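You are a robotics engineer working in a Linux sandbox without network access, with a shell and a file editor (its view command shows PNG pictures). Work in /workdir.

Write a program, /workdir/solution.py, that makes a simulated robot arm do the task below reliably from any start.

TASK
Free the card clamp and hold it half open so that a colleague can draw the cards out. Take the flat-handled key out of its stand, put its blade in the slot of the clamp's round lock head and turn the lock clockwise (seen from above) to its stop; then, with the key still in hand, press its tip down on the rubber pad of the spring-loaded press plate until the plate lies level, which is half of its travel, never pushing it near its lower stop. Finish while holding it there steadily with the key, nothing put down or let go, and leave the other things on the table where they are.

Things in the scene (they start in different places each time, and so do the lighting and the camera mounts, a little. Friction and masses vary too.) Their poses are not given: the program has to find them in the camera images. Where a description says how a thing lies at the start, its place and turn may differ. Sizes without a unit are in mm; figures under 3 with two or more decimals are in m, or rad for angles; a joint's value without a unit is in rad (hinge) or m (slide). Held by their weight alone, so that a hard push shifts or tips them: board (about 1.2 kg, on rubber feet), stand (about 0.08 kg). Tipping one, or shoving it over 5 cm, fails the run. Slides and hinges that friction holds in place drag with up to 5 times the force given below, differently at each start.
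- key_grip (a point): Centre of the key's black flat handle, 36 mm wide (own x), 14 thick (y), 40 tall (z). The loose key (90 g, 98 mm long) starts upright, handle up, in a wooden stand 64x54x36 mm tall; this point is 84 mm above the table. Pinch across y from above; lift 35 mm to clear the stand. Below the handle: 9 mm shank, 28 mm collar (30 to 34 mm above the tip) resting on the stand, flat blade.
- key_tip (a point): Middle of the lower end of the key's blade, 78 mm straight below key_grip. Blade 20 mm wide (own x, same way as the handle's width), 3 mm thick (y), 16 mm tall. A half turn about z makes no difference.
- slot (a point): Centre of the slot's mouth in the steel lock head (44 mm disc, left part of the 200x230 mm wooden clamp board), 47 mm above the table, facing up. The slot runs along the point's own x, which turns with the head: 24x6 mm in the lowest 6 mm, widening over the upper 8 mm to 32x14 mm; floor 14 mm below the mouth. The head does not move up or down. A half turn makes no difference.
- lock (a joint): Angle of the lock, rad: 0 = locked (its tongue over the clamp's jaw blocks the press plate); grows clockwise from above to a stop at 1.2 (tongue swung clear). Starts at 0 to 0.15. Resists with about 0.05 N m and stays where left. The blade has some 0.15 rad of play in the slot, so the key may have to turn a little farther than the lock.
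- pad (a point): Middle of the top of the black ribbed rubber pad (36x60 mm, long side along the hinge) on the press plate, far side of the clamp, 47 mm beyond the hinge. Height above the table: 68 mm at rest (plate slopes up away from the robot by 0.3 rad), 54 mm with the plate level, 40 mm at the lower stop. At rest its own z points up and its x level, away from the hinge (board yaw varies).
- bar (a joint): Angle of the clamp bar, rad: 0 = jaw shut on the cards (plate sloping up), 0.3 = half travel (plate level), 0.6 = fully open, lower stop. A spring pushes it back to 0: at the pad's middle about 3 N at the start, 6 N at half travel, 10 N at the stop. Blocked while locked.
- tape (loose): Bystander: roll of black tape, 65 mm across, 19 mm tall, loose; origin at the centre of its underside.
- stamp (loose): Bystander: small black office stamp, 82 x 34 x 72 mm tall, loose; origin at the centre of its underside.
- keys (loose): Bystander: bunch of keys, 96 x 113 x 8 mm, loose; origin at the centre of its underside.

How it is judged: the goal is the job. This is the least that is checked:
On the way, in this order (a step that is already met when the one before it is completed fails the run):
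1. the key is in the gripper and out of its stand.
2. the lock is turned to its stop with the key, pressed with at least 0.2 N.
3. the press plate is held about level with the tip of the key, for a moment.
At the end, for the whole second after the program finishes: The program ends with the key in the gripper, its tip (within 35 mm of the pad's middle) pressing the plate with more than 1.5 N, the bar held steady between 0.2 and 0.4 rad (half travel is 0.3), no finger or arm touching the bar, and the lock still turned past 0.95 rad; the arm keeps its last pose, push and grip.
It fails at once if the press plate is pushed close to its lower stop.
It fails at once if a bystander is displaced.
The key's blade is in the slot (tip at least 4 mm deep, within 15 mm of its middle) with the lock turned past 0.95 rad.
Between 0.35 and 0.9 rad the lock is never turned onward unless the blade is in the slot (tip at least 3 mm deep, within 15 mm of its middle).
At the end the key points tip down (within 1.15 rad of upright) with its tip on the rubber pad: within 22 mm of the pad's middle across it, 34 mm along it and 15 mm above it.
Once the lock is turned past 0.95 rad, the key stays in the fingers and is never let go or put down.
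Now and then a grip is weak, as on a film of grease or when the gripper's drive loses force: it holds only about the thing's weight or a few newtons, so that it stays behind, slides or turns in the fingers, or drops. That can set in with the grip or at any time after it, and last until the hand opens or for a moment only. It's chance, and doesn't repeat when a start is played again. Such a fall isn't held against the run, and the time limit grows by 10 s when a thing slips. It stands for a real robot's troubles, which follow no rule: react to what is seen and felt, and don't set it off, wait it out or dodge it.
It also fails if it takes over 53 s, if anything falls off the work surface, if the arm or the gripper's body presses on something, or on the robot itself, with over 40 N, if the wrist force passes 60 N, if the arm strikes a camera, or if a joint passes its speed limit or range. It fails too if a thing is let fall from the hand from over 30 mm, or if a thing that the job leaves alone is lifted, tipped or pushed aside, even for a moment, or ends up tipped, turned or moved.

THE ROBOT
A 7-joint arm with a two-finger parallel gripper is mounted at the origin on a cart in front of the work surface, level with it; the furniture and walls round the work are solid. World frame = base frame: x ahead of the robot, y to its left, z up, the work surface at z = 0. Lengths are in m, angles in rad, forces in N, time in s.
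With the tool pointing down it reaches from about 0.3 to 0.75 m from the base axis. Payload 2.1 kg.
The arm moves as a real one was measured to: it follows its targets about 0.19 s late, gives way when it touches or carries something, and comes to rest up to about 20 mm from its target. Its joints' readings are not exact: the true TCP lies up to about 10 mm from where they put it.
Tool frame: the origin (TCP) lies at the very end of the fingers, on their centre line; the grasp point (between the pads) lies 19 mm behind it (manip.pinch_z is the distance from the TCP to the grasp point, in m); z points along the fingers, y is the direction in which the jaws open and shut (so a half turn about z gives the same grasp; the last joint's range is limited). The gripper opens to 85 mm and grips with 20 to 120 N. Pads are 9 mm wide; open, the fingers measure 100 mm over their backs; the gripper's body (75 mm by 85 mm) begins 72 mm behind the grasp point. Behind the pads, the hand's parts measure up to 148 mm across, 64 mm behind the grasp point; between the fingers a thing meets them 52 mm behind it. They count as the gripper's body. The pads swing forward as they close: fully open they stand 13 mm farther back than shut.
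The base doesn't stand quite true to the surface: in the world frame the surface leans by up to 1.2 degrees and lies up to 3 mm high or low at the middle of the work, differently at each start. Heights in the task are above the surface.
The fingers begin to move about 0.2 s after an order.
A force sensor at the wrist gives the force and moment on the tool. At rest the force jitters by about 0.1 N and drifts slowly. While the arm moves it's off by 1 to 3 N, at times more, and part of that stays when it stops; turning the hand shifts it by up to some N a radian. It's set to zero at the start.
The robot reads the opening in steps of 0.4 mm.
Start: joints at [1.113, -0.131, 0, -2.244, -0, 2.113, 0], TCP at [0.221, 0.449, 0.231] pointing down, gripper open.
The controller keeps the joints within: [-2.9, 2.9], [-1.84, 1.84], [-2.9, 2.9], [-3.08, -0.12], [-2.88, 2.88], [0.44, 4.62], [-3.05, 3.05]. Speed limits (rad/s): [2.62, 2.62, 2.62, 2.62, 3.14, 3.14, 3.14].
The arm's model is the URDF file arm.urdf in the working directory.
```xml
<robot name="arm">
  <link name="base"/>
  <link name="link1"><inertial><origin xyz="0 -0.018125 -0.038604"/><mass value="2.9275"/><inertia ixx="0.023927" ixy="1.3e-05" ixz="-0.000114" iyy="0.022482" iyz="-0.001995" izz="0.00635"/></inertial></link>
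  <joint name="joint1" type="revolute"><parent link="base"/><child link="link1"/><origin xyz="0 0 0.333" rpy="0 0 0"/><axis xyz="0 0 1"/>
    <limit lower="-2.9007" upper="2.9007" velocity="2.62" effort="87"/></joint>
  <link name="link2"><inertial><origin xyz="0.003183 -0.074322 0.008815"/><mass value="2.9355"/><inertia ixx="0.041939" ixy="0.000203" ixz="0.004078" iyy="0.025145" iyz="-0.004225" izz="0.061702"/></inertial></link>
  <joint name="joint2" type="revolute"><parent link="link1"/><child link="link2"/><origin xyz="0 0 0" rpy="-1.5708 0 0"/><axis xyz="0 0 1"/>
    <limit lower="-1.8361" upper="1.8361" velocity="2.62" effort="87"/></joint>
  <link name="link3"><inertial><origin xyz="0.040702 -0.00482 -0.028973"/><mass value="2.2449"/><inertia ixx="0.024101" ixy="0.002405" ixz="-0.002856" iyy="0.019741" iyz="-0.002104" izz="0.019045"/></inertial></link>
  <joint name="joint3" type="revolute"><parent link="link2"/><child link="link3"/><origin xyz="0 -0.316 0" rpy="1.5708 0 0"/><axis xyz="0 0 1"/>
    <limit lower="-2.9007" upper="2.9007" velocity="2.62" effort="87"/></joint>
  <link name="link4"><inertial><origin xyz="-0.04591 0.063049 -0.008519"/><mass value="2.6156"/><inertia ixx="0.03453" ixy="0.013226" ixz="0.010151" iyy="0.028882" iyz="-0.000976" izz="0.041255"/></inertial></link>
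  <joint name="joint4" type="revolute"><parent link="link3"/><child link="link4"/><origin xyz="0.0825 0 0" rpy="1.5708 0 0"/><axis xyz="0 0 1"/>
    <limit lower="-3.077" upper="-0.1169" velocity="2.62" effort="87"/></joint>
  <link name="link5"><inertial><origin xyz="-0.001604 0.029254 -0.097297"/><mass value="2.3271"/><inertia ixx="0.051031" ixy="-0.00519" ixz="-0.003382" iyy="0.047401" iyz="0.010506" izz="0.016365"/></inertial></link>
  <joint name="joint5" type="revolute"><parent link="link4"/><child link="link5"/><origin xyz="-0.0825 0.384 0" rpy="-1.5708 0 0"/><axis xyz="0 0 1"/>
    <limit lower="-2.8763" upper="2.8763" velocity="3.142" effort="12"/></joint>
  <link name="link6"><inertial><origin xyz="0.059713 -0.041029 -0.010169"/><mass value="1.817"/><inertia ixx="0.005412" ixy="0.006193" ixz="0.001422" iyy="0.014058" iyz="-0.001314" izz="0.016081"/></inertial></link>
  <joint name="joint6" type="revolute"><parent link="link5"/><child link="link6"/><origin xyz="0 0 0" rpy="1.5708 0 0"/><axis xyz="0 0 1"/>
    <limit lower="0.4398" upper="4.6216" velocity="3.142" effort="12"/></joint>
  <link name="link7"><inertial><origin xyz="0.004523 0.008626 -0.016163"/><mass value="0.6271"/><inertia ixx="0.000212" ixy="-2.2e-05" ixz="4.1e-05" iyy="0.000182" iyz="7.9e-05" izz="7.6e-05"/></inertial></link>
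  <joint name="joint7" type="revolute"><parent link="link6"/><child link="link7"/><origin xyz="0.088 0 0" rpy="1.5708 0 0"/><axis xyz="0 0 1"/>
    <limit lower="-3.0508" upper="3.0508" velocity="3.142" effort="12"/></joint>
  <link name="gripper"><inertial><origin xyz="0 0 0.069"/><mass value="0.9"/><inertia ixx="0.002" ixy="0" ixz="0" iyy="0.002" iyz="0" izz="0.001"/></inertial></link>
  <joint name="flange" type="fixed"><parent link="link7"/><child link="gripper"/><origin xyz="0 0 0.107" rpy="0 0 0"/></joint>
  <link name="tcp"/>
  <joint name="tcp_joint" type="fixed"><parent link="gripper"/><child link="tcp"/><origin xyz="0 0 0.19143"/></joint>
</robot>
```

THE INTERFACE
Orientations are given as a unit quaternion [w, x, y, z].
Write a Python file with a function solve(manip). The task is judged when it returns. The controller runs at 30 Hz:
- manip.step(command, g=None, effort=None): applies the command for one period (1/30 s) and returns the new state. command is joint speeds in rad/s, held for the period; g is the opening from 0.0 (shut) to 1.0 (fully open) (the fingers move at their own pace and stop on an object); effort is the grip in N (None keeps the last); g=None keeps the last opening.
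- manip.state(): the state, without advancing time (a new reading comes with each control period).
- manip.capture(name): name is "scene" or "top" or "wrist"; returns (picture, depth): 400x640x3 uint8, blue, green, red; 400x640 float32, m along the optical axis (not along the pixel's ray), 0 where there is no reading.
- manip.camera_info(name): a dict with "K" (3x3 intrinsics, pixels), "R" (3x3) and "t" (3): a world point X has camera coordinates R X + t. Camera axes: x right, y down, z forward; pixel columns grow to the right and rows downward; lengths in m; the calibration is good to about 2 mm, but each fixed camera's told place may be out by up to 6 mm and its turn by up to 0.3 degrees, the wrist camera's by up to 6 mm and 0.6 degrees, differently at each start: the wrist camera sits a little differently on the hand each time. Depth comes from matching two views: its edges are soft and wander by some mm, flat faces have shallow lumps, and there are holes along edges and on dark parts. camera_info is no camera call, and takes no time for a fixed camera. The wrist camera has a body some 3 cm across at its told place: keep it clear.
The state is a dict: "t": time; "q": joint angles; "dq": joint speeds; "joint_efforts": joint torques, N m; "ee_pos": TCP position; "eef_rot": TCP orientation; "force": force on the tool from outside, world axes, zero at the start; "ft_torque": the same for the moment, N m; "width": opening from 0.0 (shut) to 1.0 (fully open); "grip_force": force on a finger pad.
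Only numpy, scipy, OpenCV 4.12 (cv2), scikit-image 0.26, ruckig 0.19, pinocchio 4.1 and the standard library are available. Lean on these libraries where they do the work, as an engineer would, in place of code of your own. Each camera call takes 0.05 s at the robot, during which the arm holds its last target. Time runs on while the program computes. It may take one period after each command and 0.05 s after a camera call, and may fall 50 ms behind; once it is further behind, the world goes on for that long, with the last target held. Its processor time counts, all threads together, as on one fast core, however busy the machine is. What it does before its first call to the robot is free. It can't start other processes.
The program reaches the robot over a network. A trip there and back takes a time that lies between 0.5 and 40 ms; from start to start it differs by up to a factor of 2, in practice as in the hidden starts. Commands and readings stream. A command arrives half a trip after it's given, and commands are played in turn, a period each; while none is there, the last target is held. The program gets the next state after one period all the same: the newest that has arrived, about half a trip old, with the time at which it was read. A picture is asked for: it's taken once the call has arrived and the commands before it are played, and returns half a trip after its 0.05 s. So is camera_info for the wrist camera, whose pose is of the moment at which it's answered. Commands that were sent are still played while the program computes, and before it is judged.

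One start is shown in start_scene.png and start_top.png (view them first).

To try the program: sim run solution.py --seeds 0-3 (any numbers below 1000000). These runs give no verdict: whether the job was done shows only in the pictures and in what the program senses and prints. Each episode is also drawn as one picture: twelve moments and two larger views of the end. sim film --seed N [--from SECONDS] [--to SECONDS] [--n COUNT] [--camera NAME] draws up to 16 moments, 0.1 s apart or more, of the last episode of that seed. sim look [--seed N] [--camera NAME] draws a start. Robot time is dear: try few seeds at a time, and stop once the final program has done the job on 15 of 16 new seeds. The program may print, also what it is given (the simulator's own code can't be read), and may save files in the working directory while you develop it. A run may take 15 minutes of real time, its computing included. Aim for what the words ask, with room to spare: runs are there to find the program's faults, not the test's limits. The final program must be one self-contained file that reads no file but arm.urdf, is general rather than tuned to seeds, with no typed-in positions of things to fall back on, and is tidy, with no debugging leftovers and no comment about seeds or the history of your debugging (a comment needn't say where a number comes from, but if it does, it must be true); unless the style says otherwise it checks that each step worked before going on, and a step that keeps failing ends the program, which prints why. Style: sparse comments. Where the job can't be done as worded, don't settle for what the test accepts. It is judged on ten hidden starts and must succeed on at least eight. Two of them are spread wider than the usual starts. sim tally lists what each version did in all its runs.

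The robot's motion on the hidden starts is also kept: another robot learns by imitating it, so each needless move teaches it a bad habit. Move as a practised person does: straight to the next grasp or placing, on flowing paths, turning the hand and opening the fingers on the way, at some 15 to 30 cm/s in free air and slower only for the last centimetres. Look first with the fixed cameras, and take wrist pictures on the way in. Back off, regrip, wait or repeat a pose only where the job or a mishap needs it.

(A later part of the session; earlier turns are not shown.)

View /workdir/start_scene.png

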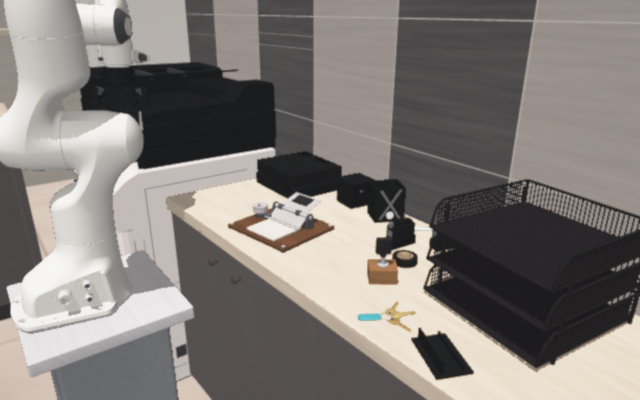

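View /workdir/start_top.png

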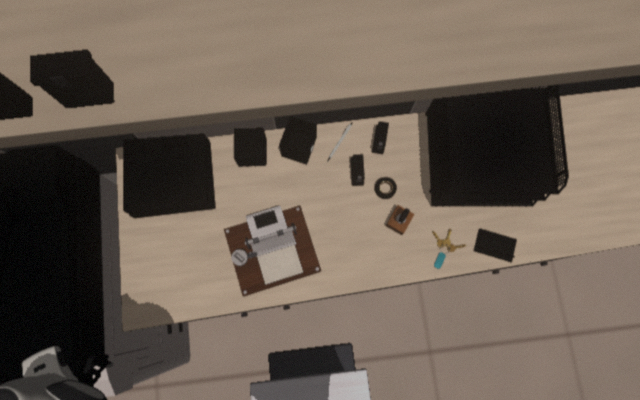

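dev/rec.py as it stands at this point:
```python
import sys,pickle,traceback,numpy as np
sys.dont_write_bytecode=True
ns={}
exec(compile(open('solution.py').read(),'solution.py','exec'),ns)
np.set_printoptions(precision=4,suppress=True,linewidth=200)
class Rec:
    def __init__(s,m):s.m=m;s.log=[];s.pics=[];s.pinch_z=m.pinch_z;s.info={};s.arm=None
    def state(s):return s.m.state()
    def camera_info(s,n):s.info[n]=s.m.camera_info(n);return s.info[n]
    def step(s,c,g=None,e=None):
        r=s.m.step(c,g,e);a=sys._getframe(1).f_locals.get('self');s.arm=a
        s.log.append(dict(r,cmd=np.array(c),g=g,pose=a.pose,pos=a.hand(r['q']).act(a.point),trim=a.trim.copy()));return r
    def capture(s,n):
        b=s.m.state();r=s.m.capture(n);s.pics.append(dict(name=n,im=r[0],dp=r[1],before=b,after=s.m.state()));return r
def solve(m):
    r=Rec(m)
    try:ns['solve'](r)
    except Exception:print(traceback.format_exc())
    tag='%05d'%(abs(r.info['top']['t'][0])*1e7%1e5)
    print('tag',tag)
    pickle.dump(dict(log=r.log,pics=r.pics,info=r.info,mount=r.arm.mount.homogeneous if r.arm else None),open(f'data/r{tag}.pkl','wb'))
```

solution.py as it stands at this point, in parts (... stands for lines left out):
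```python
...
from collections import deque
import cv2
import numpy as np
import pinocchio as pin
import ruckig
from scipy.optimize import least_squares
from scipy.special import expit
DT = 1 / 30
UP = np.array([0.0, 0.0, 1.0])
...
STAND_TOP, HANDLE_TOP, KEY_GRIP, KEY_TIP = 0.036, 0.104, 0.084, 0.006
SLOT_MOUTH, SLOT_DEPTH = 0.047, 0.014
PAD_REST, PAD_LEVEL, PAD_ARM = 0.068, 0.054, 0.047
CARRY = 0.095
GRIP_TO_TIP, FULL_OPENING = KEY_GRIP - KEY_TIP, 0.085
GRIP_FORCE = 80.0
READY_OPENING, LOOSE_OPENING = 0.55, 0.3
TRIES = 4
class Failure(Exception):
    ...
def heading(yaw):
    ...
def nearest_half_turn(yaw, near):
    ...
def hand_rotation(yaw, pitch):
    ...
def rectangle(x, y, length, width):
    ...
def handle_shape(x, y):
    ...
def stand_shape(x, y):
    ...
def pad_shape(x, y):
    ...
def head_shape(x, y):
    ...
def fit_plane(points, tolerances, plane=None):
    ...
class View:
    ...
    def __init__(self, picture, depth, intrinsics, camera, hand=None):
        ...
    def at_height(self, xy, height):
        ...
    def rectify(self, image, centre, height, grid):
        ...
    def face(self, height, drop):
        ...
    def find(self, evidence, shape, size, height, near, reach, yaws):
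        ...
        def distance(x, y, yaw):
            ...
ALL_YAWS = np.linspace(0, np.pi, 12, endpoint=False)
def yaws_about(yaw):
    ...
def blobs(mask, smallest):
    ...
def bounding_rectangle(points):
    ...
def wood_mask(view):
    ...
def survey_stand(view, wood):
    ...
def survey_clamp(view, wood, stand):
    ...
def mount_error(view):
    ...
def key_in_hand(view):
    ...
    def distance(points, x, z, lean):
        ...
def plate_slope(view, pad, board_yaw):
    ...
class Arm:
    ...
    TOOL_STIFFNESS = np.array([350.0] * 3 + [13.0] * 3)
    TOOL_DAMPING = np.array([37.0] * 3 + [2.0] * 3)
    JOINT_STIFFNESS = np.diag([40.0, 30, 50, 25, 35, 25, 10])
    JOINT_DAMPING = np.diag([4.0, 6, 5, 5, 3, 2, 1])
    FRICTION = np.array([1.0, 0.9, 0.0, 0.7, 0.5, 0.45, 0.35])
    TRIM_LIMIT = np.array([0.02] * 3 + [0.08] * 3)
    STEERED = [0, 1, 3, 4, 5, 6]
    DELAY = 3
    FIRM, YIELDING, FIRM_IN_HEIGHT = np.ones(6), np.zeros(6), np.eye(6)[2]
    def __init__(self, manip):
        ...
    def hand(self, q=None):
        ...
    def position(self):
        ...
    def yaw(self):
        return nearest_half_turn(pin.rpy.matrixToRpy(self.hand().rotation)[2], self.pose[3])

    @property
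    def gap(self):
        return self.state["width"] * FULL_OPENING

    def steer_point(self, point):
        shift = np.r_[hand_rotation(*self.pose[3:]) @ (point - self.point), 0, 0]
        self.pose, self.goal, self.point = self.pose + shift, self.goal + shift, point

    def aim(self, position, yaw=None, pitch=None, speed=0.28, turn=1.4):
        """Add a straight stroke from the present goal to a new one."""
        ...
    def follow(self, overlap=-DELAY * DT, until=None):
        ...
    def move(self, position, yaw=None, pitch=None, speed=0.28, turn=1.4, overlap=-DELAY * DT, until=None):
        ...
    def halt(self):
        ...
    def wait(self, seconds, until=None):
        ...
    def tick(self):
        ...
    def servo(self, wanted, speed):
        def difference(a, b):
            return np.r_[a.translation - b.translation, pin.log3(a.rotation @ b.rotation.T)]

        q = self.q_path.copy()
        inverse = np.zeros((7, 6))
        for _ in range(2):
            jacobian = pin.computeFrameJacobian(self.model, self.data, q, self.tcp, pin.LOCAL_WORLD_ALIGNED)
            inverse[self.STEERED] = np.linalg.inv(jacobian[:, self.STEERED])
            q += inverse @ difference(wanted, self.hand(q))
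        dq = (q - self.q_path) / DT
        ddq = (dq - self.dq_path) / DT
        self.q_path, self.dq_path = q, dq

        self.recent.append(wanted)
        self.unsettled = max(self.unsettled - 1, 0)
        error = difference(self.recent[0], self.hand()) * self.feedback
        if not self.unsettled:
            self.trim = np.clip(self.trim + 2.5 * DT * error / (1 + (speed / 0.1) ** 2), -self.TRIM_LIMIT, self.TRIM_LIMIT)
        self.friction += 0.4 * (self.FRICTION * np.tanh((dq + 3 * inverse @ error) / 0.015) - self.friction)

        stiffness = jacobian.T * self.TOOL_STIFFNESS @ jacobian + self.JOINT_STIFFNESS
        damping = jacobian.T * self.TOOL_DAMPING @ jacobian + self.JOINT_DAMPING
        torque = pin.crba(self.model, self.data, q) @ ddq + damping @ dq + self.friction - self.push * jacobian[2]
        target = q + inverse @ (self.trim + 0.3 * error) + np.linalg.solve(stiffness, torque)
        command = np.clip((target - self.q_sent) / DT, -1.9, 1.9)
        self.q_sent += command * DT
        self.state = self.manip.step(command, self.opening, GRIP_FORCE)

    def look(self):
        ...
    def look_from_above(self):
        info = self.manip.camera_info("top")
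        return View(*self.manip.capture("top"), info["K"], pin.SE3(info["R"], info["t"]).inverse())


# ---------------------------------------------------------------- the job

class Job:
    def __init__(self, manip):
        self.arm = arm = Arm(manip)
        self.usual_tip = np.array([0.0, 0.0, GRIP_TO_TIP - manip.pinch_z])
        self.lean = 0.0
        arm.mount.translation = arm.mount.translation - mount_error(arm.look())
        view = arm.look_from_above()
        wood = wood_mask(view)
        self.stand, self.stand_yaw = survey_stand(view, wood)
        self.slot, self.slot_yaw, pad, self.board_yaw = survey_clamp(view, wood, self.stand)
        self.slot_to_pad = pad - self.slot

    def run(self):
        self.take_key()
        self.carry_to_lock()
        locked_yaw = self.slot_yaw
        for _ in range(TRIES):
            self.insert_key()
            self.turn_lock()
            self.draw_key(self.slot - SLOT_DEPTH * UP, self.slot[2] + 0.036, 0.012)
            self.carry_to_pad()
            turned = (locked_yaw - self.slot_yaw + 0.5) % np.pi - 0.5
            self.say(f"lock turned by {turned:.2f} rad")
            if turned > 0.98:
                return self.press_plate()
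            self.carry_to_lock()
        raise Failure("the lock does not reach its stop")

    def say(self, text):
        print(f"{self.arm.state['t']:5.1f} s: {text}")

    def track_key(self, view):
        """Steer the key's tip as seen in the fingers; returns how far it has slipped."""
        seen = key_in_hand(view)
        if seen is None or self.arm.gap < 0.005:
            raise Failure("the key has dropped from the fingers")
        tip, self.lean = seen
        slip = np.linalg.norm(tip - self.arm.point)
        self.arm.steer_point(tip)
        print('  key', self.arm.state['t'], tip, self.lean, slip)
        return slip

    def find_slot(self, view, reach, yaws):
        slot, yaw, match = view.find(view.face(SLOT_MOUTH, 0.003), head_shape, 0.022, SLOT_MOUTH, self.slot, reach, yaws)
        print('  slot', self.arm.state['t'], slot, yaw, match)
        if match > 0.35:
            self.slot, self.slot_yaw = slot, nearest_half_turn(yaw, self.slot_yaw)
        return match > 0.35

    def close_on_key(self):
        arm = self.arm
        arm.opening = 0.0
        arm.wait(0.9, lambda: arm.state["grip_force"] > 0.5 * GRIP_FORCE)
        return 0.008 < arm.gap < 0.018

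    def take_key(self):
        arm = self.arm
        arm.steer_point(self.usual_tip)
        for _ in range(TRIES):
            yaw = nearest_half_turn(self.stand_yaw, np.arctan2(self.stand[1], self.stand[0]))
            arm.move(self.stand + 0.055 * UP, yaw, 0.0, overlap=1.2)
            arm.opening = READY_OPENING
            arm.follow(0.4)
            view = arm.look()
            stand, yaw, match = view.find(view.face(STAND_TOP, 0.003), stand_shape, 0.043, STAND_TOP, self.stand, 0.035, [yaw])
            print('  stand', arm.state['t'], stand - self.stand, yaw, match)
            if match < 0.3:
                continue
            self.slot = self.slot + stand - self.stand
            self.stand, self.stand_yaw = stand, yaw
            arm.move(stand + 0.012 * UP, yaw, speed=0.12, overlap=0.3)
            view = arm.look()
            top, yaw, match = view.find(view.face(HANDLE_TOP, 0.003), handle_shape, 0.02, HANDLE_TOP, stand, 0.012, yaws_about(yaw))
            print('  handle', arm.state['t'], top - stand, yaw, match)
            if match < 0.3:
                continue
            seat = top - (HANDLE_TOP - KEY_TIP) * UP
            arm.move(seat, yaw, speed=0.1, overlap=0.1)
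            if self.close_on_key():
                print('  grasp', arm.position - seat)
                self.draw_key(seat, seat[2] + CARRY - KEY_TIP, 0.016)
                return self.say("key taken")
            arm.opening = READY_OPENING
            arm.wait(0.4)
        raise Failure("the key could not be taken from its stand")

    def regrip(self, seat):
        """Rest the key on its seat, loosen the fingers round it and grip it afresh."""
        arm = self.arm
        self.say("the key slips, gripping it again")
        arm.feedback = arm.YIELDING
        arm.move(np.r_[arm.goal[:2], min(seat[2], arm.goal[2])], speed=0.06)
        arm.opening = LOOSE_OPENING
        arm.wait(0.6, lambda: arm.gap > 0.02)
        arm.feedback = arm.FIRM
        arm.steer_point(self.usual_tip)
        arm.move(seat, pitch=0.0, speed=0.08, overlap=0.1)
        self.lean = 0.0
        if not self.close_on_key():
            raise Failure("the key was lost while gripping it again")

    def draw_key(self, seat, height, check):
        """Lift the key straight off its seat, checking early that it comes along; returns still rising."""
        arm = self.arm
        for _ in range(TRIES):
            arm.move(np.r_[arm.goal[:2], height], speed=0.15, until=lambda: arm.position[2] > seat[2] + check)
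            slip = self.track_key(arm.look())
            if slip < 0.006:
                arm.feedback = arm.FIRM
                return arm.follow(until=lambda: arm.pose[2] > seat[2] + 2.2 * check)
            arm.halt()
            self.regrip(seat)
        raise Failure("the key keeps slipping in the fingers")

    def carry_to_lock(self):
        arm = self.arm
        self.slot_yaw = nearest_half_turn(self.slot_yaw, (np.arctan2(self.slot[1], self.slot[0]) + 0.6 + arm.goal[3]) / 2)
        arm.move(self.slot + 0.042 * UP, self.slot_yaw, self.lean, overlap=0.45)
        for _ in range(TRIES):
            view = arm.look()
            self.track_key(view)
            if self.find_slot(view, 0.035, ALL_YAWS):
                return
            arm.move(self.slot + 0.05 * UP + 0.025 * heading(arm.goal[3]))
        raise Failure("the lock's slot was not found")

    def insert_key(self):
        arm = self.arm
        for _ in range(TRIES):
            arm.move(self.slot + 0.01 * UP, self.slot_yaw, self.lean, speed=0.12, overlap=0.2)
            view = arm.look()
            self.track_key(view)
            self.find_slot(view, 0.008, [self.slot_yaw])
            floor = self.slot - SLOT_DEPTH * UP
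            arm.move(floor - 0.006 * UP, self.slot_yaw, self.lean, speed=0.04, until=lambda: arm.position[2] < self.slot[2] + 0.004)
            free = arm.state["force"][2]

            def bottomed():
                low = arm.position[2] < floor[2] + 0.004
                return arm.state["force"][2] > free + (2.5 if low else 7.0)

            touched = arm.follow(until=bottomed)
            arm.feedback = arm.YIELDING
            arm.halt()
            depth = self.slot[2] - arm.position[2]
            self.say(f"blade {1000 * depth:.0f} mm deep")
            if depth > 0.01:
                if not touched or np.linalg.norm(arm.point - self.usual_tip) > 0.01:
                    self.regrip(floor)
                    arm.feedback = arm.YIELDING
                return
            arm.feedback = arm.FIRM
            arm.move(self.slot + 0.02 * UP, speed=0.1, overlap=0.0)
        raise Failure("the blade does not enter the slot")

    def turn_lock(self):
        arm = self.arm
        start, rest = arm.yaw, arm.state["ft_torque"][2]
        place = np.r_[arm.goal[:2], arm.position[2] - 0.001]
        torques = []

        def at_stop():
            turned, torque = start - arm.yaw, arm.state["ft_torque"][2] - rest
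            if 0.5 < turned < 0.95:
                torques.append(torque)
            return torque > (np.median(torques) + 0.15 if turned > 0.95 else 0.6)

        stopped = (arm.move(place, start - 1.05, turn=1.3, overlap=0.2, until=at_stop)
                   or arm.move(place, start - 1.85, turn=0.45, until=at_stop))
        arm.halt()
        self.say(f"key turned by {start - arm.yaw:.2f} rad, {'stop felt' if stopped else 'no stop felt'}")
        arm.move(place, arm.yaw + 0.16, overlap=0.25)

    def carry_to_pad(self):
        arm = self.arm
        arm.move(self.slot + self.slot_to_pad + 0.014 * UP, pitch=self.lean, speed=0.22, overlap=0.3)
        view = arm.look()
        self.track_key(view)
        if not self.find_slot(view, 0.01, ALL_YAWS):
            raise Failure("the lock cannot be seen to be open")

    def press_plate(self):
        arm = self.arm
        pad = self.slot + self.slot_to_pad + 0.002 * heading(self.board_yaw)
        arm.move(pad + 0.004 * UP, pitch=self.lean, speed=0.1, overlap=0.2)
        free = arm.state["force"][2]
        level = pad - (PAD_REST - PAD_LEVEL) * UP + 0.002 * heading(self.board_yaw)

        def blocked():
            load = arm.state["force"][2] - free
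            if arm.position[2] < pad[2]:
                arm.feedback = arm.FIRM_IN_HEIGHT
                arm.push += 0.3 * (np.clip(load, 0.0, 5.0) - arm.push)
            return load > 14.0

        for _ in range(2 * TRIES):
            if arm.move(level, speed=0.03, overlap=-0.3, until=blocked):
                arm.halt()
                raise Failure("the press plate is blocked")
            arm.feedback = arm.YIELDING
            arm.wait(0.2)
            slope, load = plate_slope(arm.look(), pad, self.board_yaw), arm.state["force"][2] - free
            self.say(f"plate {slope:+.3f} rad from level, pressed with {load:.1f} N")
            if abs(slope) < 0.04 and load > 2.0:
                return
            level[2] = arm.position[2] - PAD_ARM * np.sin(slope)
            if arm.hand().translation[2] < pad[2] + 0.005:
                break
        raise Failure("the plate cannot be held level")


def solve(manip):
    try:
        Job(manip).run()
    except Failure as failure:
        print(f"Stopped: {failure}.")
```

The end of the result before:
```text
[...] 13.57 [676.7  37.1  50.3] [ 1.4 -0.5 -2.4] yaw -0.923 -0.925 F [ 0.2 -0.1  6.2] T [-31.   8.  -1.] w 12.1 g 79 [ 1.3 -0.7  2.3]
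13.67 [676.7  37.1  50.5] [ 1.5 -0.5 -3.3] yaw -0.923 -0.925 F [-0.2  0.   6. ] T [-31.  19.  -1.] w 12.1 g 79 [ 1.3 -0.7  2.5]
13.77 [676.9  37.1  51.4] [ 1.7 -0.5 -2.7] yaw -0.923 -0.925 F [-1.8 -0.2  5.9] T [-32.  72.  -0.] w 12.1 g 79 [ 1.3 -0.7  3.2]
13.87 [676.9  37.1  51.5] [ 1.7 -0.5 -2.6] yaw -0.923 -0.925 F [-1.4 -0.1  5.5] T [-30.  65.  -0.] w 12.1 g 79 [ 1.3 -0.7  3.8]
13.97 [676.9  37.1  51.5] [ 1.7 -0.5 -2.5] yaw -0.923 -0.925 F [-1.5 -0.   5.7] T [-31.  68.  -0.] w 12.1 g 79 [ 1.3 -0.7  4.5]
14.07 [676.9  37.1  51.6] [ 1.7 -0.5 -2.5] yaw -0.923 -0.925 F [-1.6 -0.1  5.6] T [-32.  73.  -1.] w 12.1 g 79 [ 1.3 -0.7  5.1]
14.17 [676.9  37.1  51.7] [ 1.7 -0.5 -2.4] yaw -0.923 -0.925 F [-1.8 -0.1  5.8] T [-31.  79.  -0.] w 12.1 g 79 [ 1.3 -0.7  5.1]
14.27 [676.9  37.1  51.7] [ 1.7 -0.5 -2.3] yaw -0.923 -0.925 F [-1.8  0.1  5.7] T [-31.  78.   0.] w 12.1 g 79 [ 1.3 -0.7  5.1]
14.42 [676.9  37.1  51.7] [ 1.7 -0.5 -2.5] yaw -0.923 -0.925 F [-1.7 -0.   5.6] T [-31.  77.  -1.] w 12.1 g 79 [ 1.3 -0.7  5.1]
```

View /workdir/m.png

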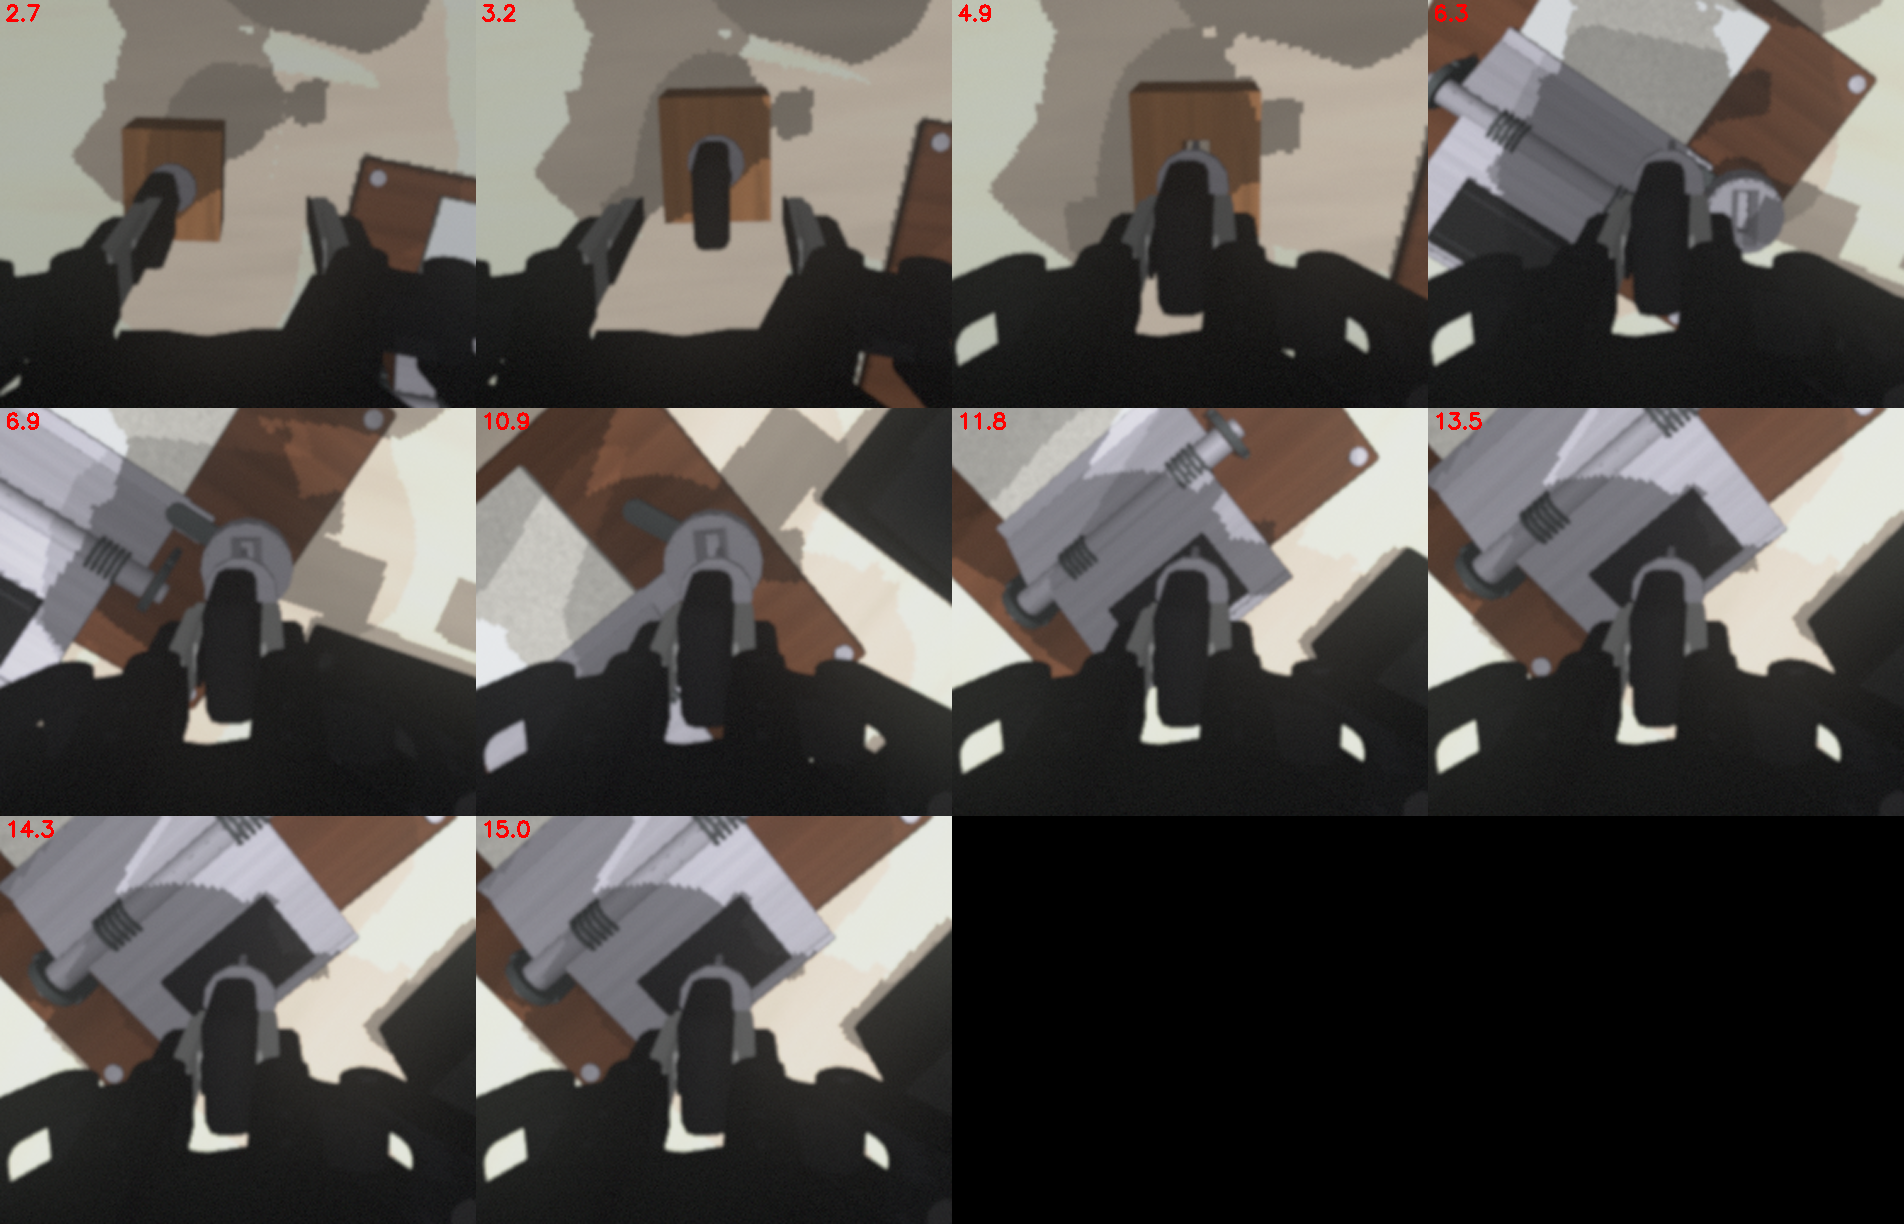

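```bash
cd /workdir; python - <<'E'
s=open('solution.py').read()
head=s[:s.index('class Job:')]
head=head.replace('''    def steer_point(self, point):''','''    @property
    def gripping(self):
        return self.state["grip_force"] > 0.5 * GRIP_FORCE

    def steer_point(self, point):''').replace("dq + 3 * inverse @ error","dq + 4 * inverse @ error")
body='''class Job:
    def __init__(self, manip):
        self.arm = arm = Arm(manip)
        self.usual_tip = np.array([0.0, 0.0, GRIP_TO_TIP - manip.pinch_z])
        self.lean = 0.0
        arm.mount.translation = arm.mount.translation - mount_error(arm.look())
        view = arm.look_from_above()
        wood = wood_mask(view)
        self.stand, self.stand_yaw = survey_stand(view, wood)
        self.slot, self.slot_yaw, self.pad, self.board_yaw = survey_clamp(view, wood, self.stand)
        self.slot_to_pad = self.pad - self.slot

    def run(self):
        self.take_key()
        self.carry_to_lock()
        locked_yaw = self.slot_yaw
        for _ in range(TRIES):
            self.insert_key()
            self.turn_lock()
            self.draw_key(self.slot - SLOT_DEPTH * UP, lift=0.05, clear=0.02)
            self.carry_to_pad()
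            turned = (locked_yaw - self.slot_yaw + 0.5) % np.pi - 0.5
            self.say(f"lock seen turned by {turned:.2f} rad")
            if turned > 0.98:
                return self.press_plate()
            self.arm.move(self.pad + 0.025 * UP, speed=0.15, overlap=0.2)
            self.carry_to_lock()
        raise Failure("the lock does not reach its stop")

    def say(self, text):
        print(f"{self.arm.state['t']:5.1f} s: {text}")

    def track_key(self, view):
        """Steer the key's tip as seen in the fingers; returns how far it has slipped."""
        seen = key_in_hand(view)
        if seen is None or self.arm.gap < 0.005:
            raise Failure("the key has dropped from the fingers")
        tip, self.lean = seen
        slip = np.linalg.norm(tip - self.arm.point)
        self.arm.steer_point(tip)
        print('  key', self.arm.state['t'], tip, self.lean, slip)
        return slip

    def find_slot(self, view, reach, yaws):
        slot, yaw, match = view.find(view.face(SLOT_MOUTH, 0.003), head_shape, 0.022, SLOT_MOUTH, self.slot, reach, yaws)
        print('  slot', self.arm.state['t'], slot - self.slot, yaw, match)
        if match < 0.3:
            return False
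        self.slot, self.slot_yaw = slot, nearest_half_turn(yaw, self.slot_yaw)
        self.pad = view.at_height(slot + self.slot_to_pad, PAD_REST)
        return True

    def close_on_key(self):
        arm = self.arm
        arm.opening = 0.0
        arm.wait(0.9, lambda: arm.gripping)
        return 0.008 < arm.gap < 0.018

    def reach_for_key(self):
        """Fly to the key, correcting on the way in; returns its seat, or None if it is not seen."""
        arm = self.arm
        yaw = nearest_half_turn(self.stand_yaw, np.arctan2(self.stand[1], self.stand[0]))
        arm.move(self.stand + 0.055 * UP, yaw, 0.0, overlap=1.2)
        arm.opening = READY_OPENING
        arm.follow(0.45)
        view = arm.look()
        stand, yaw, match = view.find(view.face(STAND_TOP, 0.003), stand_shape, 0.043, STAND_TOP, self.stand, 0.035, [yaw])
        print('  stand', arm.state['t'], stand - self.stand, yaw, match)
        if match < 0.3:
            return None
        self.slot = self.slot + stand - self.stand
        self.stand, self.stand_yaw = stand, yaw
        arm.aim(np.r_[stand[:2], arm.goal[2]], yaw)
        arm.move(stand + (KEY_TIP - STAND_TOP) * UP, speed=0.11, until=lambda: arm.position[2] < stand[2] + 0.03)
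        view = arm.look()
        top, yaw, match = view.find(view.face(HANDLE_TOP, 0.003), handle_shape, 0.02, HANDLE_TOP, stand, 0.012, yaws_about(yaw))
        print('  handle', arm.state['t'], top - stand, yaw, match)
        if match < 0.3:
            arm.halt()
            return None
        seat = top - (HANDLE_TOP - KEY_TIP) * UP
        arm.move(seat, yaw, overlap=0.15)
        return seat

    def take_key(self):
        arm = self.arm
        for _ in range(TRIES):
            arm.steer_point(self.usual_tip)
            seat = self.reach_for_key()
            if seat is None:
                continue
            if self.close_on_key():
                print('  grasp', arm.position - seat)
                self.draw_key(seat, lift=CARRY - KEY_TIP, clear=0.035, firm_grip=True)
                return self.say("key taken")
            arm.opening = READY_OPENING
            arm.wait(0.4)
        raise Failure("the key could not be taken from its stand")

    def regrip(self, seat):
        """Rest the key on its seat, loosen the fingers round it and grip it afresh."""
        arm = self.arm
        self.say("the grip is weak, gripping again")
        arm.feedback = arm.FIRM_IN_HEIGHT
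        if arm.position[2] > seat[2] + 0.003:
            arm.move(np.r_[arm.goal[:2], seat[2]], speed=0.06, overlap=0.1)
        arm.opening = LOOSE_OPENING
        arm.wait(0.7, lambda: arm.gap > 0.022)
        arm.feedback = arm.FIRM
        arm.steer_point(self.usual_tip)
        arm.move(seat, pitch=0.0, speed=0.08, overlap=0.1)
        self.lean = 0.0
        if not self.close_on_key():
            raise Failure("the key was lost while gripping it again")

    def draw_key(self, seat, lift, clear, firm_grip=False):
        """Lift the key straight off its seat, checking early that it comes along; returns still rising."""
        arm = self.arm
        for _ in range(TRIES):
            arm.move(np.r_[arm.goal[:2], seat[2] + lift], speed=0.15, until=lambda: arm.position[2] > seat[2] + 0.008)
            slip = self.track_key(arm.look())
            if slip < 0.006 and (arm.gripping or not firm_grip):
                arm.feedback = arm.FIRM
                arm.follow(until=lambda: arm.pose[2] > seat[2] + clear)
                return
            arm.halt()
            self.regrip(seat)
        raise Failure("the key keeps slipping in the fingers")

    def carry_to_lock(self):
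        arm = self.arm
        self.slot_yaw = nearest_half_turn(self.slot_yaw, (np.arctan2(self.slot[1], self.slot[0]) + 0.6 + arm.goal[3]) / 2)
        arm.move(self.slot + 0.042 * UP, self.slot_yaw, self.lean, overlap=0.5)
        for _ in range(TRIES):
            view = arm.look()
            self.track_key(view)
            if self.find_slot(view, 0.035, ALL_YAWS):
                return
            arm.move(self.slot + 0.05 * UP + 0.025 * heading(arm.goal[3]))
        raise Failure("the lock's slot was not found")

    def insert_key(self):
        arm = self.arm

        def floor():
            return self.slot - SLOT_DEPTH * UP

        def bottomed():
            low = arm.position[2] < floor()[2] + 0.004
            return arm.state["force"][2] > free + (2.0 if low else 7.0)

        for _ in range(TRIES):
            arm.move(self.slot + 0.02 * UP, self.slot_yaw, self.lean, speed=0.12, overlap=0.35)
            arm.move(floor() - 0.004 * UP, speed=0.045, until=lambda: arm.position[2] < self.slot[2] + 0.022)
            view = arm.look()
            if self.track_key(view) > 0.004:
                arm.halt()
                continue
            self.find_slot(view, 0.008, [self.slot_yaw])
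            arm.move(floor() - 0.004 * UP, self.slot_yaw, self.lean, until=lambda: arm.position[2] < self.slot[2] + 0.004)
            free = arm.state["force"][2]
            touched = arm.follow(-0.3, bottomed)
            arm.halt()
            depth = self.slot[2] - arm.position[2]
            self.say(f"blade {1000 * depth:.0f} mm deep")
            if not touched:
                self.track_key(arm.look())
                depth = self.slot[2] - arm.position[2]
            if depth > 0.01:
                if np.linalg.norm(arm.point - self.usual_tip) > 0.008 or not touched:
                    self.regrip(floor())
                return
        raise Failure("the blade does not enter the slot")

    def turn_lock(self):
        arm = self.arm
        start, rest = arm.yaw, arm.state["ft_torque"][2]
        torques = []

        def at_stop():
            turned, torque = start - arm.yaw, arm.state["ft_torque"][2] - rest
            if turned > 0.95 and torques:
                return torque > np.percentile(torques, 70) + 0.15
            if turned > 0.4:
                torques.append(torque)
            return torque > 0.6

        def interrupted():
            # Late in the turn the fingers stay shut unless the key twists them apart.
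            return at_stop() or (not arm.gripping and (start - arm.yaw < 0.8 or arm.gap > 0.017))

        for _ in range(TRIES):
            arm.feedback = arm.YIELDING
            place = np.r_[arm.goal[:2], arm.position[2] - 0.001]
            if not (arm.gripping or start - arm.yaw > 0.8) or arm.gap > 0.017:
                self.regrip(self.slot - SLOT_DEPTH * UP)
                continue
            stopped = (start - arm.yaw < 0.9 and arm.move(place, start - 1.05, turn=1.3, overlap=0.35, until=interrupted)
                       or arm.move(place, start - 1.85, turn=0.45, until=interrupted))
            done = at_stop() or not stopped
            arm.halt()
            if done:
                self.say(f"key turned by {start - arm.yaw:.2f} rad")
                # Ease off within the blade's play, so that it comes out freely.
                arm.move(place, arm.yaw + 0.16, overlap=0.3)
                return
            arm.move(place, arm.yaw + 0.1, overlap=0.1)
        raise Failure("the grip is too weak to turn the lock")

    def carry_to_pad(self):
        arm = self.arm
        arm.move(self.pad + 0.014 * UP, pitch=self.lean, speed=0.22, overlap=0.4)
        view = arm.look()
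        self.track_key(view)
        if not self.find_slot(view, 0.01, ALL_YAWS):
            raise Failure("the lock cannot be seen to be open")

    def press_plate(self):
        arm = self.arm
        pad = self.pad + 0.002 * heading(self.board_yaw)
        arm.move(pad + 0.01 * UP, pitch=self.lean, speed=0.1, overlap=0.3)
        level = pad - (PAD_REST - PAD_LEVEL - 0.001) * UP + 0.002 * heading(self.board_yaw)
        arm.move(level, speed=0.035, until=lambda: arm.position[2] < pad[2] + 0.007)
        free = arm.state["force"][2]

        def blocked():
            arm.push = np.interp(pad[2] - arm.pose[2], [-0.004, 0.002, PAD_REST - PAD_LEVEL], [0.0, 2.5, 4.5])
            if arm.position[2] < pad[2] + 0.003:
                arm.feedback = arm.FIRM_IN_HEIGHT
            return arm.state["force"][2] - free > 14.0

        for _ in range(2 * TRIES):
            if arm.follow(-0.25, blocked):
                arm.halt()
                raise Failure("the press plate is blocked")
            arm.feedback = arm.YIELDING
            arm.wait(0.2)
            slope, load = plate_slope(arm.look(), pad, self.board_yaw), arm.state["force"][2] - free
            self.say(f"plate {slope:+.3f} rad from level, pressed with {load:.1f} N")
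            if abs(slope) < 0.045 and load > 2.0:
                return
            if arm.hand().translation[2] < level[2] + 0.015:
                break
            arm.aim(arm.goal[:3] - PAD_ARM * np.sin(slope) * UP, speed=0.035)
        raise Failure("the plate cannot be held level")


def solve(manip):
    try:
        Job(manip).run()
    except Failure as failure:
        print(f"Stopped: {failure}.")
'''
open('solution.py','w').write(head+body)
r=open('dev/rec.py').read()
r=r.replace("    print('tag',tag)","""    w=[(round(s['t'],2),round(s['grip_force'])) for i,s in enumerate(r.log) if i>20 and all(x['g']==0 for x in r.log[i-20:i]) and s['grip_force']<60]
    print('tag',tag,'weak',w[:2],w[-1:],len(w))""")
open('dev/rec.py','w').write(r)
E
sim run dev/rec.py --seeds 6-9
```

```text
seed 6: ran (16.64 s, 0.06 s of it while the program computed)
  peaks (forces smoothed over 0.04 s; joint_speed as a share of its limit): {'wrist_N': 7.95, 'joint_speed': 0.42}
  printed:
      stand 3.1167 [ 0.0023 -0.0083  0.0077] -0.26204876298066493 0.69909406
      handle 3.6083 [-0.002   0.0011  0.066 ] -0.23491168709815746 0.78169876
      grasp [-0.0002 -0.0011 -0.0008]
      key 5.025 [0.0007 0.     0.0581] -0.024440461697957196 0.0013726959877524531
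      5.2 s: the grip is weak, gripping again
      key 7.1417 [-0.001   0.      0.0583] -0.009139004365016946 0.0013475086949539994
      7.2 s: key taken
      key 8.9333 [-0.0008  0.      0.0583] -0.007227737763815687 0.00012147536545414087
      slot 8.9333 [ 0.0027  0.0068 -0.0009] 0.5152233237027667 0.83648133
      key 9.4833 [-0.0008  0.      0.0583] -0.007651793802948522 1.8418620845228545e-05
      slot 9.4833 [ 0.0017 -0.0003  0.001 ] 0.505883885574097 0.49434265
     10.2 s: blade 14 mm deep
     12.2 s: key turned by 1.36 rad
      key 13.0333 [-0.0011  0.      0.0584] -0.010119152897109388 0.00025365885646082915
      key 13.825 [-0.0009  0.      0.0583] -0.00927978314604644 0.0002146300841498445
      slot 13.825 [-0.0003 -0.0041 -0.0016] 2.563218676509345 0.8080067
     13.8 s: lock seen turned by 1.09 rad
     15.3 s: plate +0.044 rad from level, pressed with 5.3 N
    tag 30455 weak [(4.84, 39), (4.88, 32)] [(5.99, 30)] 34
seed 7: ran (13.62 s)
  peaks (forces smoothed over 0.04 s; joint_speed as a share of its limit): {'wrist_N': 8.34, 'joint_speed': 0.42}
  printed:
      stand 2.725 [ 0.0017 -0.0068  0.0049] 0.335357970455686 0.6488228
      handle 3.2417 [-0.0033 -0.0011  0.0671] 0.29528730260699626 0.8330581
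      grasp [-0.0001 -0.0011 -0.001 ]
      key 4.625 [0.0053 0.     0.0585] 0.03223695854211094 0.005362084895298083
      4.7 s: key taken
      key 5.9167 [0.0044 0.     0.0585] 0.02170562108503929 0.0009111935979850417
      slot 5.9167 [ 0.004   0.0046 -0.0016] 0.3414878593123877 0.695499
      key 6.5 [0.0044 0.     0.0586] 0.020809147015416973 6.286223436694605e-05
      slot 6.5 [ 0.0011 -0.0009  0.0005] 0.3199220618664385 0.5074747
      7.2 s: blade 14 mm deep
      9.2 s: key turned by 1.36 rad
      key 10.0167 [0.0052 0.     0.0585] 0.03249659921966042 0.0008792214692535457
      key 10.8 [0.0049 0.     0.0586] 0.026694936532032823 0.00036361173010337507
      slot 10.8 [-0.0013 -0.0034 -0.002 ] 2.3691442287511695 0.8275611
     10.8 s: lock seen turned by 1.11 rad
     12.3 s: plate +0.035 rad from level, pressed with 5.0 N
    tag 53525 weak [] [] 0
seed 8: ran (14.76 s)
  peaks (forces smoothed over 0.04 s; joint_speed as a share of its limit): {'wrist_N': 8.31, 'joint_speed': 0.43}
  printed:
      stand 3.0583 [ 0.0016 -0.0052  0.0059] -0.2963339997485522 0.6545546
      handle 3.5417 [-0.0007  0.001   0.0673] -0.3191703953515882 0.80794525
      grasp [-0.0002 -0.0011 -0.0009]
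      key 4.9667 [0.0013 0.     0.0583] -0.0026492799272969853 0.0016411035786619522
      5.1 s: key taken
      key 6.85 [0.0016 0.     0.0583] -0.0003726583861777722 0.0003190182483038147
      slot 6.85 [ 0.0051  0.0035 -0.0016] 0.7360843142073943 0.8420332
      key 7.4333 [0.0013 0.     0.0584] -0.0037154884649875106 0.00034061070847888844
      slot 7.4333 [0.0007 0.0019 0.0006] 0.7196094929177369 0.49880654
      8.1 s: blade 14 mm deep
     10.3 s: key turned by 1.47 rad
      key 11.1833 [0.0015 0.     0.0583] -0.001801666402610897 0.00017297574346949638
      key 11.975 [0.0014 0.     0.0584] -0.001766293112723471 4.783875276020851e-05
      slot 11.975 [ 0.0005 -0.0019 -0.0014] 2.646730970495304 0.8251297
     12.0 s: lock seen turned by 1.23 rad
     13.5 s: plate +0.025 rad from level, pressed with 4.6 N
    tag 23451 weak [] [] 0
seed 9: ran (13.97 s)
  peaks (forces smoothed over 0.04 s; joint_speed as a share of its limit): {'wrist_N': 8.86, 'joint_speed': 0.45}
  printed:
      stand 3.025 [-0.0063 -0.0093  0.0068] 0.2743566063192661 0.6728078
      handle 3.5167 [-0.0004  0.0012  0.0672] 0.22070220933127463 0.83562845
      grasp [-0.0001 -0.0015 -0.0009]
      key 4.9333 [0.0012 0.     0.0605] -0.0325807233737683 0.0017068223832751085
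      5.0 s: key taken
      key 6.3833 [0.0015 0.     0.0605] -0.028230846991409732 0.00037762165091444395
      slot 6.3833 [ 0.0022  0.001  -0.0019] 0.3893066731961297 0.8247607
      key 6.975 [0.0011 0.     0.0605] -0.033691098701953186 0.00039849098741635765
      slot 6.975 [0.0017 0.0016 0.001 ] 0.38073331706431174 0.52192354
      7.7 s: blade 14 mm deep
      9.5 s: key turned by 1.33 rad
      key 10.3917 [0.0013 0.     0.0605] -0.031139715703855517 0.00019000977658644136
      key 11.175 [0.0012 0.     0.0605] -0.03258438419745819 0.00011615171527158927
      slot 11.175 [-0.0003 -0.001  -0.0005] 2.460772700002093 0.82209283
     11.2 s: lock seen turned by 1.07 rad
     12.7 s: plate +0.030 rad from level, pressed with 5.5 N
    tag 01942 weak [(4.75, 28), (4.78, 19)] [(4.85, 16)] 4
seed 6 drawn, picture: /workdir/pics/film_12_6.png
seed 7 drawn, picture: /workdir/pics/film_12_7.png
seed 8 drawn, picture: /workdir/pics/film_12_8.png
seed 9 drawn, picture: /workdir/pics/film_12_9.png
4 run
```

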